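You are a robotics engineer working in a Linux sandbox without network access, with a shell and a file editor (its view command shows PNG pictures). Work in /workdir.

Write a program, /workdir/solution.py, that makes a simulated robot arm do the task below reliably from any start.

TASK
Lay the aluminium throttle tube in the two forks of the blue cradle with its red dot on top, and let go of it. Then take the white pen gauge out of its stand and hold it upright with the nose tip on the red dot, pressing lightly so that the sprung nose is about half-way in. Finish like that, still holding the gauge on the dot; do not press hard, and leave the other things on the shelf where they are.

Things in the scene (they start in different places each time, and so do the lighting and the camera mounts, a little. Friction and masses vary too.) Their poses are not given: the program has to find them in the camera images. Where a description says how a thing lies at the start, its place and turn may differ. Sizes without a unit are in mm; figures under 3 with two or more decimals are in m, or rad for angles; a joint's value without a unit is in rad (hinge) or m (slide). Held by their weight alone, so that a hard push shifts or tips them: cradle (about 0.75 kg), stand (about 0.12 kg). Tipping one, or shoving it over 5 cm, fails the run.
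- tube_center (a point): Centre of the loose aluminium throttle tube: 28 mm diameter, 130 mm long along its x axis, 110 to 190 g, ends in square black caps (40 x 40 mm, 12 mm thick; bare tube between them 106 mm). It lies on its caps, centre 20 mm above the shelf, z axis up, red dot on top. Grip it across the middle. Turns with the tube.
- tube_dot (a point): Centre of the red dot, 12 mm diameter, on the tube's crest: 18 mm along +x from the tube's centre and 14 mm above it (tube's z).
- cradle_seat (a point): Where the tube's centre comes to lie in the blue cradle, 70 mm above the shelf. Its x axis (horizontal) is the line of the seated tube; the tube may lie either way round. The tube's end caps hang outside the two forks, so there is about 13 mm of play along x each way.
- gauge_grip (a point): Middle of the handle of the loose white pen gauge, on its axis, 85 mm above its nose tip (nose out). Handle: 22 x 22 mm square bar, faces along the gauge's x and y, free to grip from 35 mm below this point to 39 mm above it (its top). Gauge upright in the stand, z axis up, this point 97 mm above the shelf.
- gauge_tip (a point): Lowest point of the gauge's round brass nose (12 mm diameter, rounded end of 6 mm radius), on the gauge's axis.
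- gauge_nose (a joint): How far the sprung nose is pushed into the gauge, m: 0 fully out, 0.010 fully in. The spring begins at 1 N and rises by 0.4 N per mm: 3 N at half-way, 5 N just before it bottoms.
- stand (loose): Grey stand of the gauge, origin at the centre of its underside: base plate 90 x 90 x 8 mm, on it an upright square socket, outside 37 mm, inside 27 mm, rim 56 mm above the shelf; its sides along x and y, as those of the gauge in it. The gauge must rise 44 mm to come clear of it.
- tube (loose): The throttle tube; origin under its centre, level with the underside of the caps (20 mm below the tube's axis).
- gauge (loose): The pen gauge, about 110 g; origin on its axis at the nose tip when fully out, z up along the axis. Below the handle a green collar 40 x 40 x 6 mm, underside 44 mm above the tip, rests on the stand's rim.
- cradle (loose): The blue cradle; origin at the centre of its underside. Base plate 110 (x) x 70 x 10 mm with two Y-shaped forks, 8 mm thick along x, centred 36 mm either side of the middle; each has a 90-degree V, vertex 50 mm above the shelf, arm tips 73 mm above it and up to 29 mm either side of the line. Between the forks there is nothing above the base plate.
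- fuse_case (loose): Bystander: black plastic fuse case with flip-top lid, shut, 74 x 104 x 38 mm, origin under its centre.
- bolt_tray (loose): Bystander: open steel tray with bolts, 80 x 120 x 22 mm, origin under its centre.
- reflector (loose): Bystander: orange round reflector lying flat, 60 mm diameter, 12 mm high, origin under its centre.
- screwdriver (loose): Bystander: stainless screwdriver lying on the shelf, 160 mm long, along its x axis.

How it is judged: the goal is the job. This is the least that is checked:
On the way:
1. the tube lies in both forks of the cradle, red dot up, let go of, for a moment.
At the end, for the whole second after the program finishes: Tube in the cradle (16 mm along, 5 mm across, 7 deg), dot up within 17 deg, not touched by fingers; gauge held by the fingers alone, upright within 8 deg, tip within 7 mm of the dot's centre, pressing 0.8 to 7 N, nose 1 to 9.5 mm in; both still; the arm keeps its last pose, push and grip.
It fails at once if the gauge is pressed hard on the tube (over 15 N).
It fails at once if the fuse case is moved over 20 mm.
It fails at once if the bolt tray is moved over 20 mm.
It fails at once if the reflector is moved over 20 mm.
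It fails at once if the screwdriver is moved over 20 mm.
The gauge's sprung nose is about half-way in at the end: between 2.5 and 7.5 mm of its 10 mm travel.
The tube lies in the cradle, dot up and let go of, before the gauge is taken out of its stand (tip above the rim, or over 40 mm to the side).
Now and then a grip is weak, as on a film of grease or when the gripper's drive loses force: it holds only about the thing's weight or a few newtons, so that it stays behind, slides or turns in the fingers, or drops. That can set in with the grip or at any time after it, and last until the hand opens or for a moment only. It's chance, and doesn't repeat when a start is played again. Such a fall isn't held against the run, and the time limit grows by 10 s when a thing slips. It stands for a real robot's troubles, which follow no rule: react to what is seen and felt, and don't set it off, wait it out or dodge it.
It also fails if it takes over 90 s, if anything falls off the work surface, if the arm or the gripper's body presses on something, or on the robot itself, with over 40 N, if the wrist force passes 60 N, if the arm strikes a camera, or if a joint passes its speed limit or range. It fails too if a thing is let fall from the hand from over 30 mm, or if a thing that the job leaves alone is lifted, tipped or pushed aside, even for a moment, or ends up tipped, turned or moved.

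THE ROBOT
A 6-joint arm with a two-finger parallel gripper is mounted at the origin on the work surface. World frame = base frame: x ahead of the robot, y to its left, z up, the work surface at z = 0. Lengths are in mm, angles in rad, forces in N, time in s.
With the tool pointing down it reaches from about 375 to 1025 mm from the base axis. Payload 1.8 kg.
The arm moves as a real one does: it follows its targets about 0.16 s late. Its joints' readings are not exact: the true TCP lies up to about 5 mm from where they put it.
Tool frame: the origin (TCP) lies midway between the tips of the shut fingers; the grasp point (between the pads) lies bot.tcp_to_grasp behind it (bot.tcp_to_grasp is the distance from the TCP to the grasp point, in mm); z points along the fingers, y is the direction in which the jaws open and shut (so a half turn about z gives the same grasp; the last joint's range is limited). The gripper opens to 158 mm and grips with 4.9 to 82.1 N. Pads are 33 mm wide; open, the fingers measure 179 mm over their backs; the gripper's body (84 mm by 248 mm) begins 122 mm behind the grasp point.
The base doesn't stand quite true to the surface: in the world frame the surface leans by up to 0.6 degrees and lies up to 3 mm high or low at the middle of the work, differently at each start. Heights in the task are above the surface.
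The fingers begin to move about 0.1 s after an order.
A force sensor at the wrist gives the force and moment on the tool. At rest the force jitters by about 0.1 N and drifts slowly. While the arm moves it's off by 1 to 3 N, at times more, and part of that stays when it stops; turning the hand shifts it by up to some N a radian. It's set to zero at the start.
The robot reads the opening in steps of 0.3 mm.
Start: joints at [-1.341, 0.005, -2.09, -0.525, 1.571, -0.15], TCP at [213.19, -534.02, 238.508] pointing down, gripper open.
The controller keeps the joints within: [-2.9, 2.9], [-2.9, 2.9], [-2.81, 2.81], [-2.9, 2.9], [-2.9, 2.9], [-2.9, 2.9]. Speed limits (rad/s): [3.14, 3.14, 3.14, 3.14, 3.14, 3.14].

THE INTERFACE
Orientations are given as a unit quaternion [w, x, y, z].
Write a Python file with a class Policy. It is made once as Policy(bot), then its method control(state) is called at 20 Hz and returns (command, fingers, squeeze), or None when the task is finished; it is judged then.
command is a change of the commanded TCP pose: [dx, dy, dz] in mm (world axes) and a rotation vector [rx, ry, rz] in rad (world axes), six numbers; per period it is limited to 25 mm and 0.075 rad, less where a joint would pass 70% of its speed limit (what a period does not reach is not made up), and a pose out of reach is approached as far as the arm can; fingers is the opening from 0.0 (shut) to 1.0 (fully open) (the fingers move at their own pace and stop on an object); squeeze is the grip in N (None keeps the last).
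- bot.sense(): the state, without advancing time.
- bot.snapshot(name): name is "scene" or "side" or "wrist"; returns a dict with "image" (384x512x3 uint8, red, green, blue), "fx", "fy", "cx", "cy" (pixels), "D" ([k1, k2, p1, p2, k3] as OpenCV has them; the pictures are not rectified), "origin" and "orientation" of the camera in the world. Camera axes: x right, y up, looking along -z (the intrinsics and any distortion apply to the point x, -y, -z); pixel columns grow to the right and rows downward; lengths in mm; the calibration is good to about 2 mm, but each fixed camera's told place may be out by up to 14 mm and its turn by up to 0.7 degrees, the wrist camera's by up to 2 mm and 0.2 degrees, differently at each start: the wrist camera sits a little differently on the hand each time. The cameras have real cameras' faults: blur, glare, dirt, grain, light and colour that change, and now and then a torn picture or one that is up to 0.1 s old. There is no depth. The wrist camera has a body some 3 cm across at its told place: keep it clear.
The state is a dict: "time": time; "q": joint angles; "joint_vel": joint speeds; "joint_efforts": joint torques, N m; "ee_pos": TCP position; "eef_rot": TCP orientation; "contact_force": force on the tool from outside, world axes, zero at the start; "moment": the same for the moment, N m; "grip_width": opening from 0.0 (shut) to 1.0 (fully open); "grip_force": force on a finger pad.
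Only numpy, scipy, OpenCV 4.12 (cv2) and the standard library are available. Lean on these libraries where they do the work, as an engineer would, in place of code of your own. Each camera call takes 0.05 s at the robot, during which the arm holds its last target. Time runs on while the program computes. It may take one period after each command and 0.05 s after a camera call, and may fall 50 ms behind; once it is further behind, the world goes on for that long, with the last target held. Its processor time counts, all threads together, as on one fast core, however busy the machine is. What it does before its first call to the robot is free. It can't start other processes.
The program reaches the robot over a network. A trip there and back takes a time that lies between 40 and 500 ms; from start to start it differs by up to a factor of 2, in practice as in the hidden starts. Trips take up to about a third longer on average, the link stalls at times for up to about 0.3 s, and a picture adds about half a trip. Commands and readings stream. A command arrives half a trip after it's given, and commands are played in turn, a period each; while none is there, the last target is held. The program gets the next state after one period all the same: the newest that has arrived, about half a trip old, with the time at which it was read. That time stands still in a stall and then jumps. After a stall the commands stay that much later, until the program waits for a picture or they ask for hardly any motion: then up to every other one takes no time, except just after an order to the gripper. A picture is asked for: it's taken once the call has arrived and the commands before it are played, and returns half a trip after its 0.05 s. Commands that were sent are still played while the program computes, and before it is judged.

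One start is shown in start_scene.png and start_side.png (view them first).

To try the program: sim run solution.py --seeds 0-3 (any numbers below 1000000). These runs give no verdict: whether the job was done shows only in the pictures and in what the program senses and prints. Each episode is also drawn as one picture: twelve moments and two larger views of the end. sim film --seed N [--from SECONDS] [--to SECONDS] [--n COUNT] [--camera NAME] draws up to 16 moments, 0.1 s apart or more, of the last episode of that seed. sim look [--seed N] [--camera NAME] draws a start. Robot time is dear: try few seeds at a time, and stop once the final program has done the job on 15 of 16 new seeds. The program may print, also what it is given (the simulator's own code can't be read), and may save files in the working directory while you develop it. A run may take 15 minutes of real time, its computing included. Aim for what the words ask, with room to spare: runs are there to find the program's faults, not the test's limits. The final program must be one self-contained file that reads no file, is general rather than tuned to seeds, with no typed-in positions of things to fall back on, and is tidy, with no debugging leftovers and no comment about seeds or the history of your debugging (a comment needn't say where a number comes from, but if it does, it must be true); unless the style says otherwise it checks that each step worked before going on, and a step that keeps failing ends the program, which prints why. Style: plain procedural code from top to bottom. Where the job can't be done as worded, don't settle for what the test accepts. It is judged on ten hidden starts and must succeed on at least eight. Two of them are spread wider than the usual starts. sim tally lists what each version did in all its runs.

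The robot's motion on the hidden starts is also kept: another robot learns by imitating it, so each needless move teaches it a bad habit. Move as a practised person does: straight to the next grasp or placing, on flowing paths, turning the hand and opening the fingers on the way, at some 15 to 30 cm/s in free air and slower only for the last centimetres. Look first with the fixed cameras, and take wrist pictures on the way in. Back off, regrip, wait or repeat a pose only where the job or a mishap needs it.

View /workdir/start_scene.png

View /workdir/start_side.png

```bash
cd /workdir; ls -la; sim --help; sim run --help; sim look --help; sim film --help; nproc; python3 -V
```

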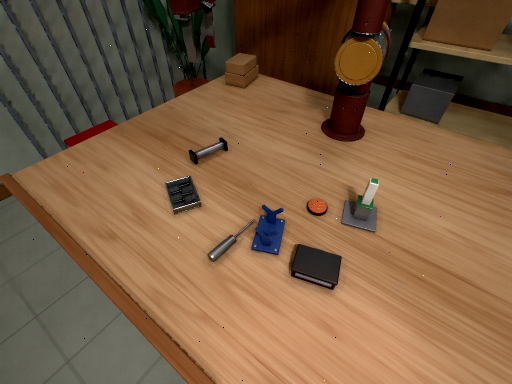

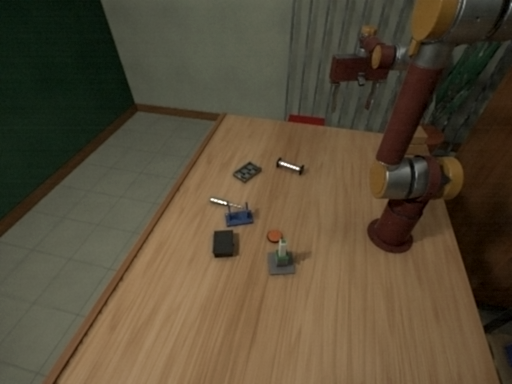

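```text
total 504
drwxr-xr-x  3 agent agent   4096 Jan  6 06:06 .
drwxr-xr-x 23 root  root    4096 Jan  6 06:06 ..
drwxr-xr-x  2 agent agent   4096 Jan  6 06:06 pics
-rw-r--r--  1 agent agent 287560 Jan  1  1970 start_scene.png
-rw-r--r--  1 agent agent 209741 Jan  1  1970 start_side.png
usage: sim [-h] {run,look,film,tally} ...

positional arguments:
  {run,look,film,tally}

options:
  -h, --help            show this help message and exit
usage: sim run [-h] [--seeds SEEDS] [--film] program

positional arguments:
  program

options:
  -h, --help     show this help message and exit
  --seeds SEEDS
  --film
usage: sim look [-h] [--seed SEED] [--camera CAMERA]

options:
  -h, --help       show this help message and exit
  --seed SEED
  --camera CAMERA
usage: sim film [-h] [--seed SEED] [--from START] [--to STOP] [--n N]
                [--camera CAMERA]

options:
  -h, --help       show this help message and exit
  --seed SEED
  --from START
  --to STOP
  --n N
  --camera CAMERA
4
Python 3.13.15
```

```bash
cd /workdir; for s in 0 1 2; do sim look --seed $s; done; sim look --seed 0 --camera wrist; ls -la pics; sim tally
```

```text
picture: /workdir/pics/look_1.png
picture: /workdir/pics/look_2.png
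picture: /workdir/pics/look_3.png
picture: /workdir/pics/look_4.png
total 1160
drwxr-xr-x 2 agent agent   4096 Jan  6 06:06 .
drwxr-xr-x 3 agent agent   4096 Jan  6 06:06 ..
-rw-r--r-- 1 agent agent 394898 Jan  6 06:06 look_1.png
-rw-r--r-- 1 agent agent 269135 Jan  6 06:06 look_2.png
-rw-r--r-- 1 agent agent 256267 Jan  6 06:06 look_3.png
-rw-r--r-- 1 agent agent 249966 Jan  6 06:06 look_4.png
no runs yet
```

View /workdir/pics/look_1.png

View /workdir/pics/look_2.png

View /workdir/pics/look_3.png

View /workdir/pics/look_4.png

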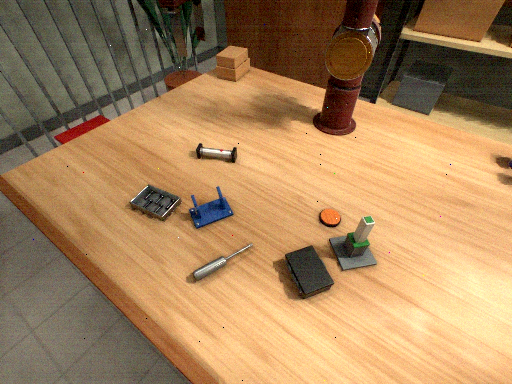

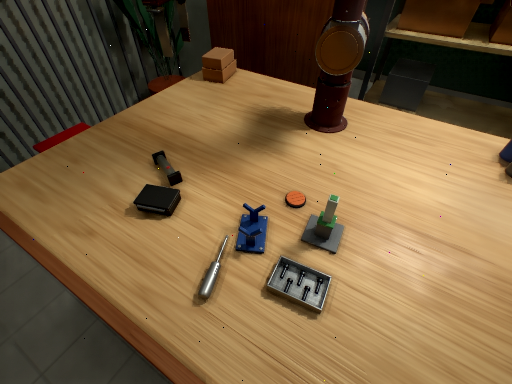

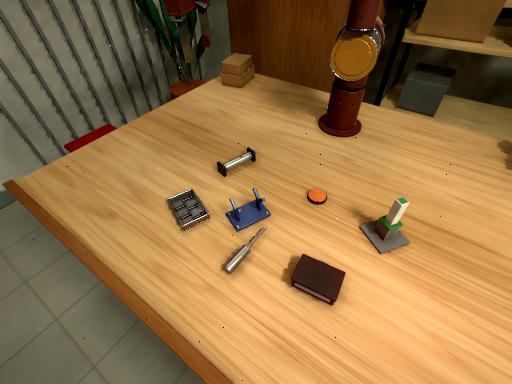

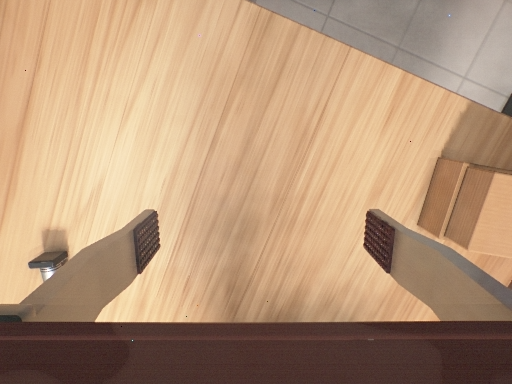

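```bash
cd /workdir; mkdir -p data dev; cat > dev/probe0.py <<'E'
import numpy as np, pickle, time, os, glob
class Policy:
    def __init__(s, bot):
        s.bot=bot
        st=bot.sense(); print(st, bot.tcp_to_grasp, [a for a in dir(bot) if a[0]!='_'])
        d={'st':st}
        for n in ('scene','side','wrist'):
            d[n]=bot.snapshot(n); print(n,bot.sense()['time'],{k:v for k,v in d[n].items() if k!='image'})
        k=len(glob.glob('/workdir/data/p0_*'))
        pickle.dump(d,open('/workdir/data/p0_%d_%d.pkl'%(k,os.getpid()),'wb'))
    def control(s,state):
        return None
E
time sim run dev/probe0.py --seeds 0-1; ls data pics
```

```text
seed 0: ran (2.9 s)
  peaks (forces smoothed over 0.04 s; joint_speed as a share of its limit): {'wrist_N': 0.76, 'joint_speed': 0.0}
  printed:
    {'time': 0.0, 'q': array([-1.34141726,  0.00557528, -2.09976998, -0.51867444,  1.57092662,
           -0.1505054 ]), 'joint_vel': array([-0.00372351,  0.00699581, -0.00821705,  0.00500302, -0.00513434,
            0.00027241]), 'joint_efforts': array([-3.52007221e-02, -3.84430819e+01,  2.37033010e+01, -5.41311402e+00,
           -1.94765198e-02,  2.48198563e-02]), 'ee_pos': array([ 211.70792186, -527.29698589,  231.88849995]), 'eef_rot': array([-0.00543462,  0.82786649, -0.56086904, -0.00578512]), 'contact_force': array([0., 0., 0.]), 'moment': array([-3.53822738e-05, -4.97839896e-04,  3.01148531e-04]), 'grip_force': 0.0, 'grip_width': 1.000253356979985} 11.5 ['IKError', 'sense', 'snapshot', 'tcp_to_grasp']
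    scene 0.3583 {'fx': 263.04, 'fy': 263.04, 'cx': 255.5, 'cy': 191.5, 'D': array([-0.0076,  0.0103,  0.    ,  0.    ,  0.    ]), 'origin': array([935.45252486, 272.65330896, 605.39285304]), 'orientation': array([0.42336227, 0.17363565, 0.31859482, 0.83012794])}
    side 0.9333 {'fx': 279.75466666666665, 'fy': 279.584, 'cx': 256.57733333333334, 'cy': 195.42533333333333, 'D': array([0., 0., 0., 0., 0.]), 'origin': array([354.59093958, 766.77587148, 892.25546882]), 'orientation': array([-0.1286764 , -0.04296398,  0.37573356,  0.91674466])}
    wrist 1.4083 {'fx': 310.856, 'fy': 310.81600000000003, 'cx': 251.748, 'cy': 195.22, 'D': array([-0.04981,  0.05189, -0.00034,  0.00079, -0.01515]), 'origin': array([ 247.61762594, -600.97266384,  458.47388019]), 'orientation': array([-0.18794111,  0.0222846 , -0.11925585,  0.9746587 ])}
seed 1: ran (3.04 s)
  peaks (forces smoothed over 0.04 s; joint_speed as a share of its limit): {'wrist_N': 0.74, 'joint_speed': 0.0}
  printed:
    {'time': 0.0, 'q': array([-1.34153002,  0.00557764, -2.09974811, -0.51868554,  1.57082057,
           -0.15050123]), 'joint_vel': array([-0.00476536,  0.00736737, -0.00795792,  0.00590285, -0.00370967,
            0.00102475]), 'joint_efforts': array([  0.25712633, -38.67315457,  23.67630099,  -5.39566449,
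             0.06840249,   0.05795461]), 'ee_pos': array([ 211.62027914, -527.34253334,  231.90156305]), 'eef_rot': array([-0.00538561,  0.82783404, -0.56091715, -0.00580958]), 'contact_force': array([0., 0., 0.]), 'moment': array([0.00577025, 0.00384661, 0.00217429]), 'grip_force': 0.0, 'grip_width': 1.000253356979985} 11.5 ['IKError', 'sense', 'snapshot', 'tcp_to_grasp']
    scene 0.3917 {'fx': 263.04, 'fy': 263.04, 'cx': 255.5, 'cy': 191.5, 'D': array([-0.0076,  0.0103,  0.    ,  0.    ,  0.    ]), 'origin': array([946.17485156, 257.24375784, 551.68142597]), 'orientation': array([0.44494054, 0.18521882, 0.32463695, 0.81383828])}
    side 0.975 {'fx': 279.75466666666665, 'fy': 279.584, 'cx': 256.57733333333334, 'cy': 195.42533333333333, 'D': array([0., 0., 0., 0., 0.]), 'origin': array([361.69136942, 785.72144287, 901.66796635]), 'orientation': array([-0.10734152, -0.04594137,  0.37626356,  0.91912617])}
    wrist 1.5417 {'fx': 310.856, 'fy': 310.81600000000003, 'cx': 251.748, 'cy': 195.22, 'D': array([-0.04981,  0.05189, -0.00034,  0.00079, -0.01515]), 'origin': array([ 247.55852337, -601.0259961 ,  458.5845048 ]), 'orientation': array([-0.18788991,  0.02231743, -0.11914883,  0.97468091])}
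2 run
data:
p0_0_1122.pkl
p0_1_1125.pkl

pics:
look_1.png
look_2.png
look_3.png
look_4.png

real	0m7.294s
user	0m0.066s
sys	0m0.020s
```

```bash
cd /workdir; cat > dev/a.py <<'E'
import pickle,glob,numpy as np,cv2
from scipy.spatial.transform import Rotation as R
np.set_printoptions(precision=3,suppress=True)
def M(q): return R.from_quat(q,scalar_first=True).as_matrix()
for f in sorted(glob.glob('data/p0_*')):
    d=pickle.load(open(f,'rb'));st=d['st'];w=d['wrist']
    Rt=M(st['eef_rot']);print(Rt);print(Rt.T@(w['origin']-st['ee_pos']));print(Rt.T@M(w['orientation']))
    im=np.vstack([np.hstack([d['scene']['image'],d['side']['image']]),np.hstack([w['image'],w['image']])])
    cv2.imwrite(f[:-4]+'.png',cv2.resize(im[:,:,::-1],None,fx=1.5,fy=1.5))
E
python3 dev/a.py; ls data
```

```text
[[ 0.371 -0.929 -0.003]
 [-0.929 -0.371  0.015]
 [-0.016 -0.003 -1.   ]]
[  78.177   -6.6   -227.823]
[[ 0.001  0.974  0.226]
 [ 1.    -0.001 -0.001]
 [-0.001  0.226 -0.974]]
[[ 0.371 -0.929 -0.004]
 [-0.929 -0.371  0.015]
 [-0.016 -0.002 -1.   ]]
[  78.196   -6.608 -227.92 ]
[[ 0.001  0.974  0.225]
 [ 1.    -0.001 -0.001]
 [-0.001  0.225 -0.974]]
p0_0_1122.pkl
p0_0_1122.png
p0_1_1125.pkl
p0_1_1125.png
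```

View /workdir/data/p0_1_1125.png

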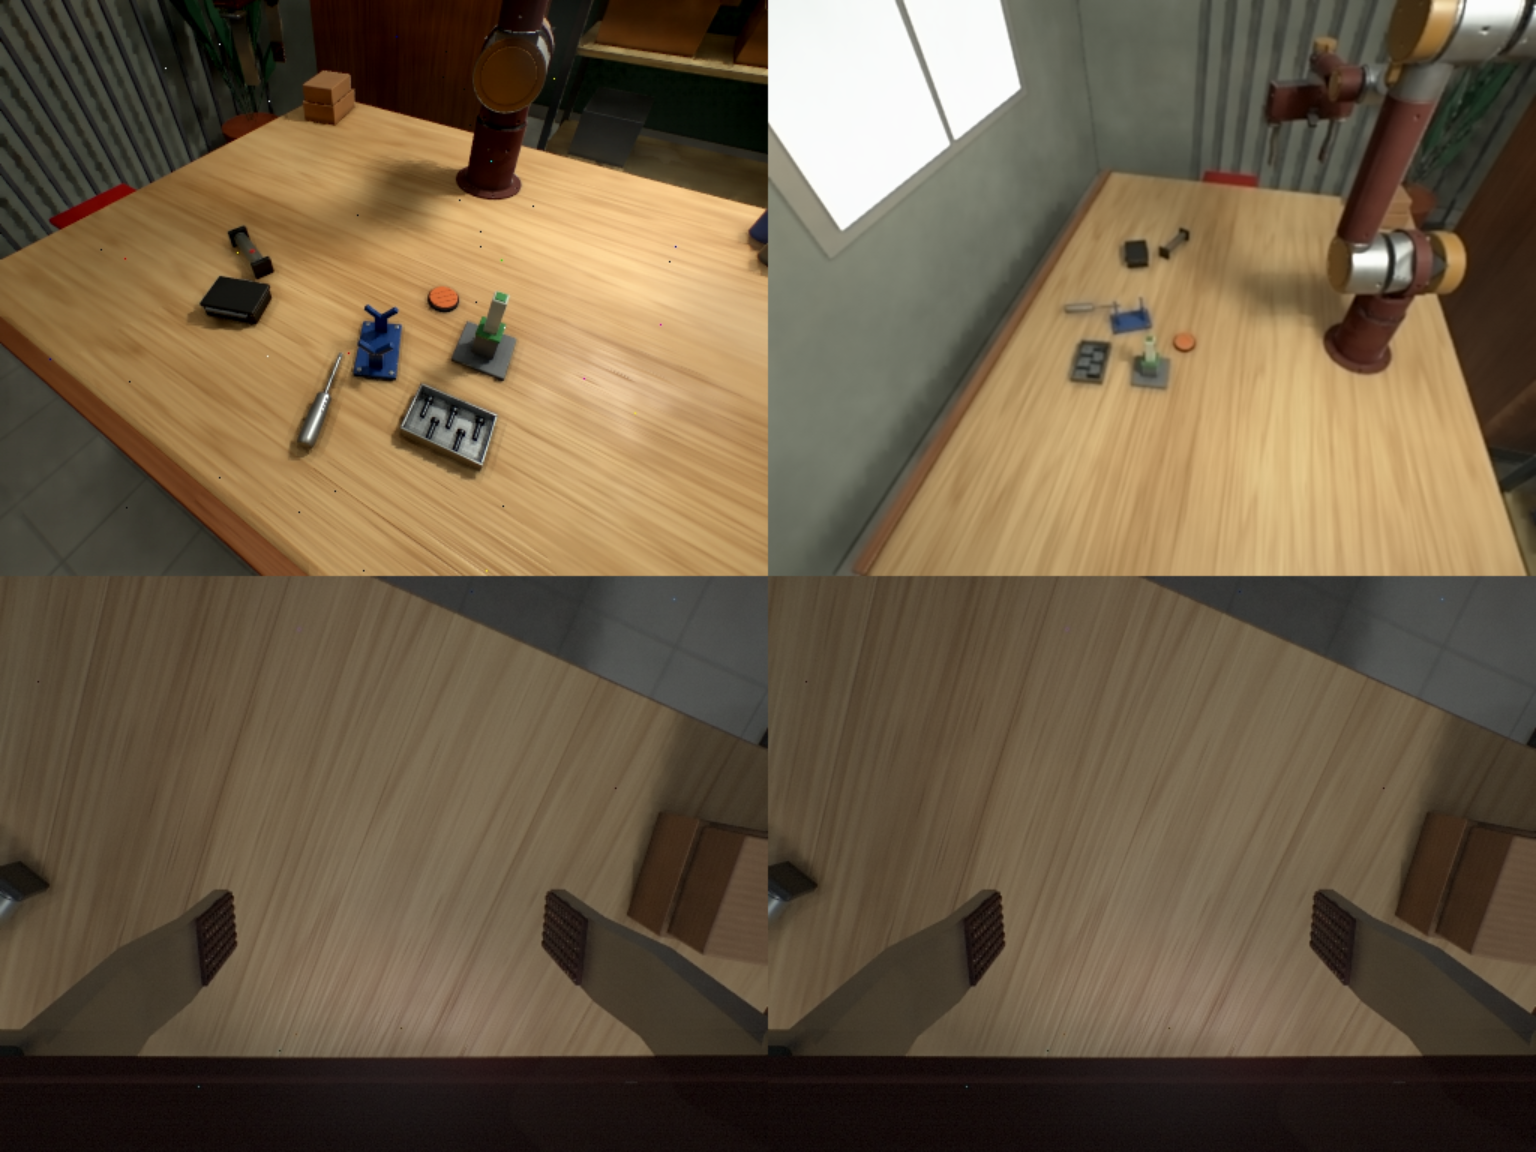

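```bash
cd /workdir; rm data/p0_*.png; cat > dev/probe0.py <<'E'
import numpy as np, pickle, time, os, glob
class Policy:
    def __init__(s, bot):
        d={'st':bot.sense()}
        for n in ('scene','side'):
            d[n]=bot.snapshot(n)
        print(os.getpid(), bot.sense()['time'])
        pickle.dump(d,open('/workdir/data/p0_9_%d.pkl'%(os.getpid()),'wb'))
    def control(s,state):
        return None
E
sim run dev/probe0.py --seeds 2-15 | grep -v peaks | tr '\n' ' '
cat > dev/common.py <<'E'
import pickle,glob,numpy as np,cv2
from scipy.spatial.transform import Rotation as R
np.set_printoptions(precision=2,suppress=True,linewidth=160)
def M(q): return R.from_quat(q,scalar_first=True).as_matrix()
def proj(c,P):
    p=(np.asarray(P,float)-c['origin'])@M(c['orientation'])*[1,-1,-1]
    x,y=p[...,0]/p[...,2],p[...,1]/p[...,2];k1,k2,p1,p2,k3=c['D'];r=x*x+y*y;g=1+r*(k1+r*(k2+r*k3))
    return np.stack([c['fx']*(x*g+2*p1*x*y+p2*(r+2*x*x))+c['cx'],c['fy']*(y*g+p1*(r+2*y*y)+2*p2*x*y)+c['cy']],-1)
def sheet(ims,n):
    ims=list(ims)
    while len(ims)%n: ims.append(ims[0]*0)
    return np.vstack([np.hstack(ims[i:i+n]) for i in range(0,len(ims),n)])
E
cat > dev/a.py <<'E'
from common import *
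X,Y=np.meshgrid(np.arange(200,1000,3.),np.arange(550,-650,-3.))
P=np.dstack([X,Y,X*0+10])
for cam in ('scene','side'):
  ims=[]
  for f in sorted(glob.glob('data/p0_*pkl')):
    d=pickle.load(open(f,'rb'));c=d[cam]
    uv=proj(c,P).astype('f4');ims.append(cv2.remap(c['image'],uv,None,1)[:,:,::-1])
  cv2.imwrite('data/top_%s.png'%cam,sheet(ims,6))
E
python3 dev/a.py
```

```text
seed 2: ran (2.18 s)   printed:     1481 0.7333 seed 3: ran (2.11 s)   printed:     1483 0.7 seed 4: ran (2.57 s)   printed:     1486 1.0833 seed 5: ran (2.23 s)   printed:     1487 0.8333 seed 6: ran (2.09 s)   printed:     1846 0.6833 seed 7: ran (2.13 s)   printed:     1901 0.7167 seed 8: ran (2.39 s)   printed:     1904 0.9167 seed 9: ran (2.1 s)   printed:     1907 0.7 seed 10: ran (2.13 s)   printed:     2223 0.7083 seed 11: ran (2.46 s)   printed:     2257 0.9417 seed 12: ran (2.18 s)   printed:     2289 0.7417 seed 13: ran (2.37 s)   printed:     2339 0.9 seed 14: ran (1.97 s)   printed:     2618 0.5583 seed 15: ran (2.24 s)   printed:     2630 0.775 14 run
```

View /workdir/data/top_scene.png

View /workdir/data/top_side.png

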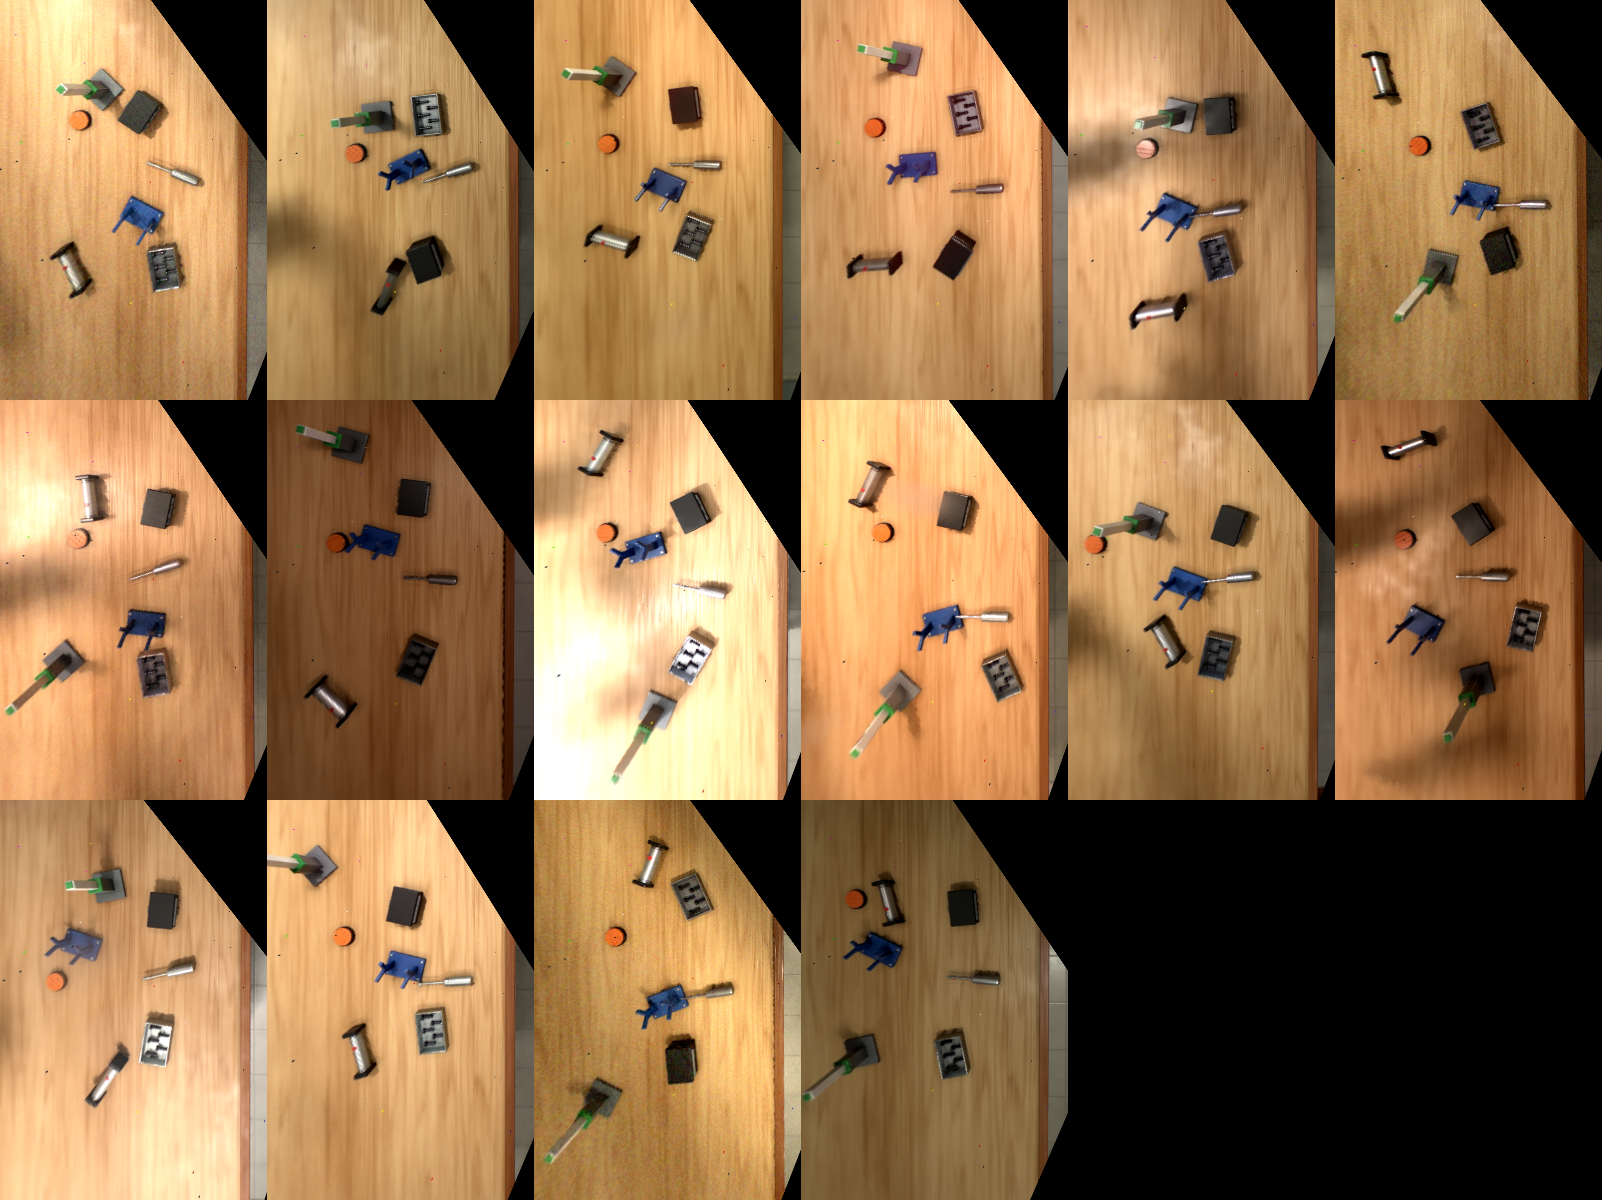

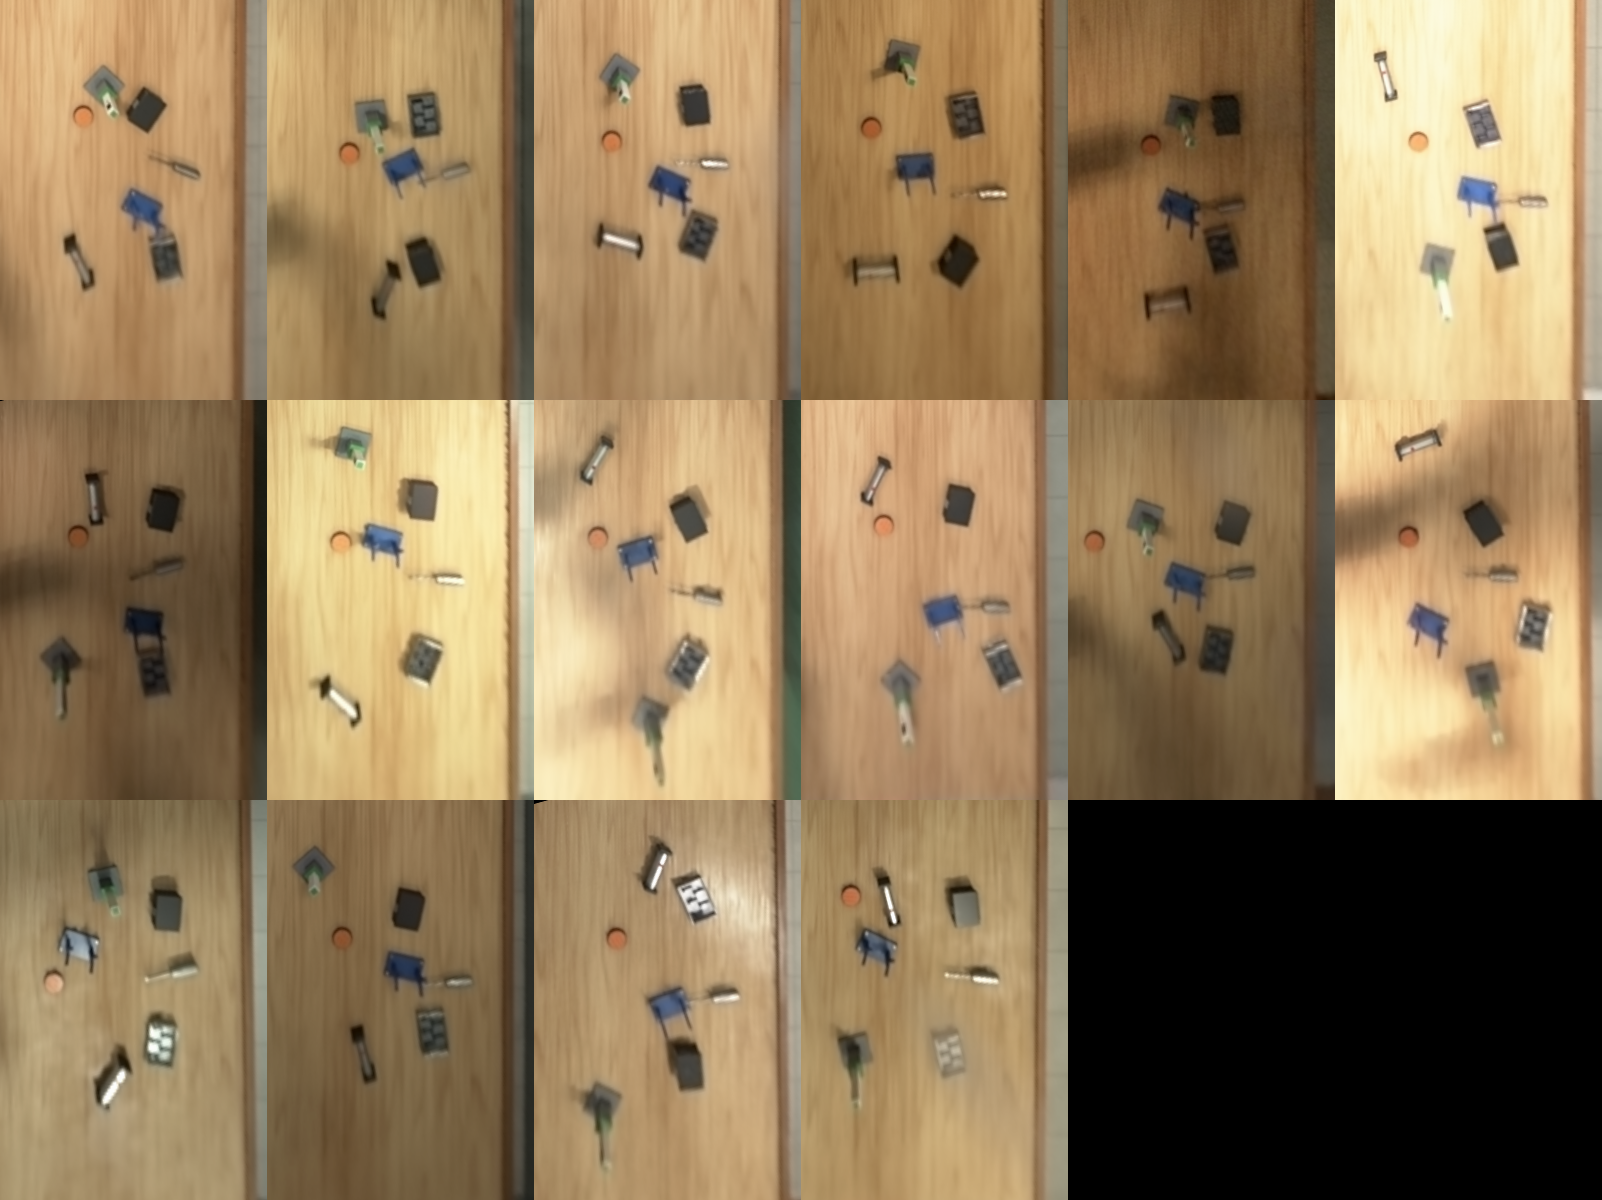

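```bash
cd /workdir; cat > dev/a.py <<'E'
from common import *
def ramp(v,a,b): return np.clip((v-a)/(b-a),0,1)
def feats(im,k=21):
    im=cv2.medianBlur(im,3)
    bg=cv2.resize(cv2.medianBlur(cv2.resize(im,None,fx=.25,fy=.25,interpolation=cv2.INTER_AREA),k),im.shape[1::-1])
    L=np.log(im.astype('f4')+12);B=np.log(bg.astype('f4')+12);d=L-B
    dark=ramp(-d[...,0],0.6,1.2)
    cool=d[...,2]-d[...,0]
    blue=ramp(L[...,2]-L[...,0],0.05,0.45)
    green=ramp(L[...,1]-np.maximum(L[...,0],L[...,2]),-0.03,0.15)
    return dark,np.maximum(dark,ramp(cool,0.15,0.4)),blue,green
X,Y=np.meshgrid(np.arange(200,1000,3.),np.arange(550,-650,-3.))
P=np.dstack([X,Y,X*0+10])
for cam in ('scene','side'):
  ims=[]
  for f in sorted(glob.glob('data/p0_*pkl')):
    d=pickle.load(open(f,'rb'));c=d[cam]
    dk,fo,bl,gr=feats(c['image'])
    im=np.dstack([np.maximum(bl,fo*.3),np.maximum(gr,fo*.3),np.maximum(dk,fo*.3)])*255
    uv=proj(c,P).astype('f4');ims.append(cv2.remap(im.astype('u1'),uv,None,1))
  cv2.imwrite('data/top_%s.png'%cam,sheet(ims,6))
E
python3 dev/a.py
```

View /workdir/data/top_scene.png

View /workdir/data/top_side.png

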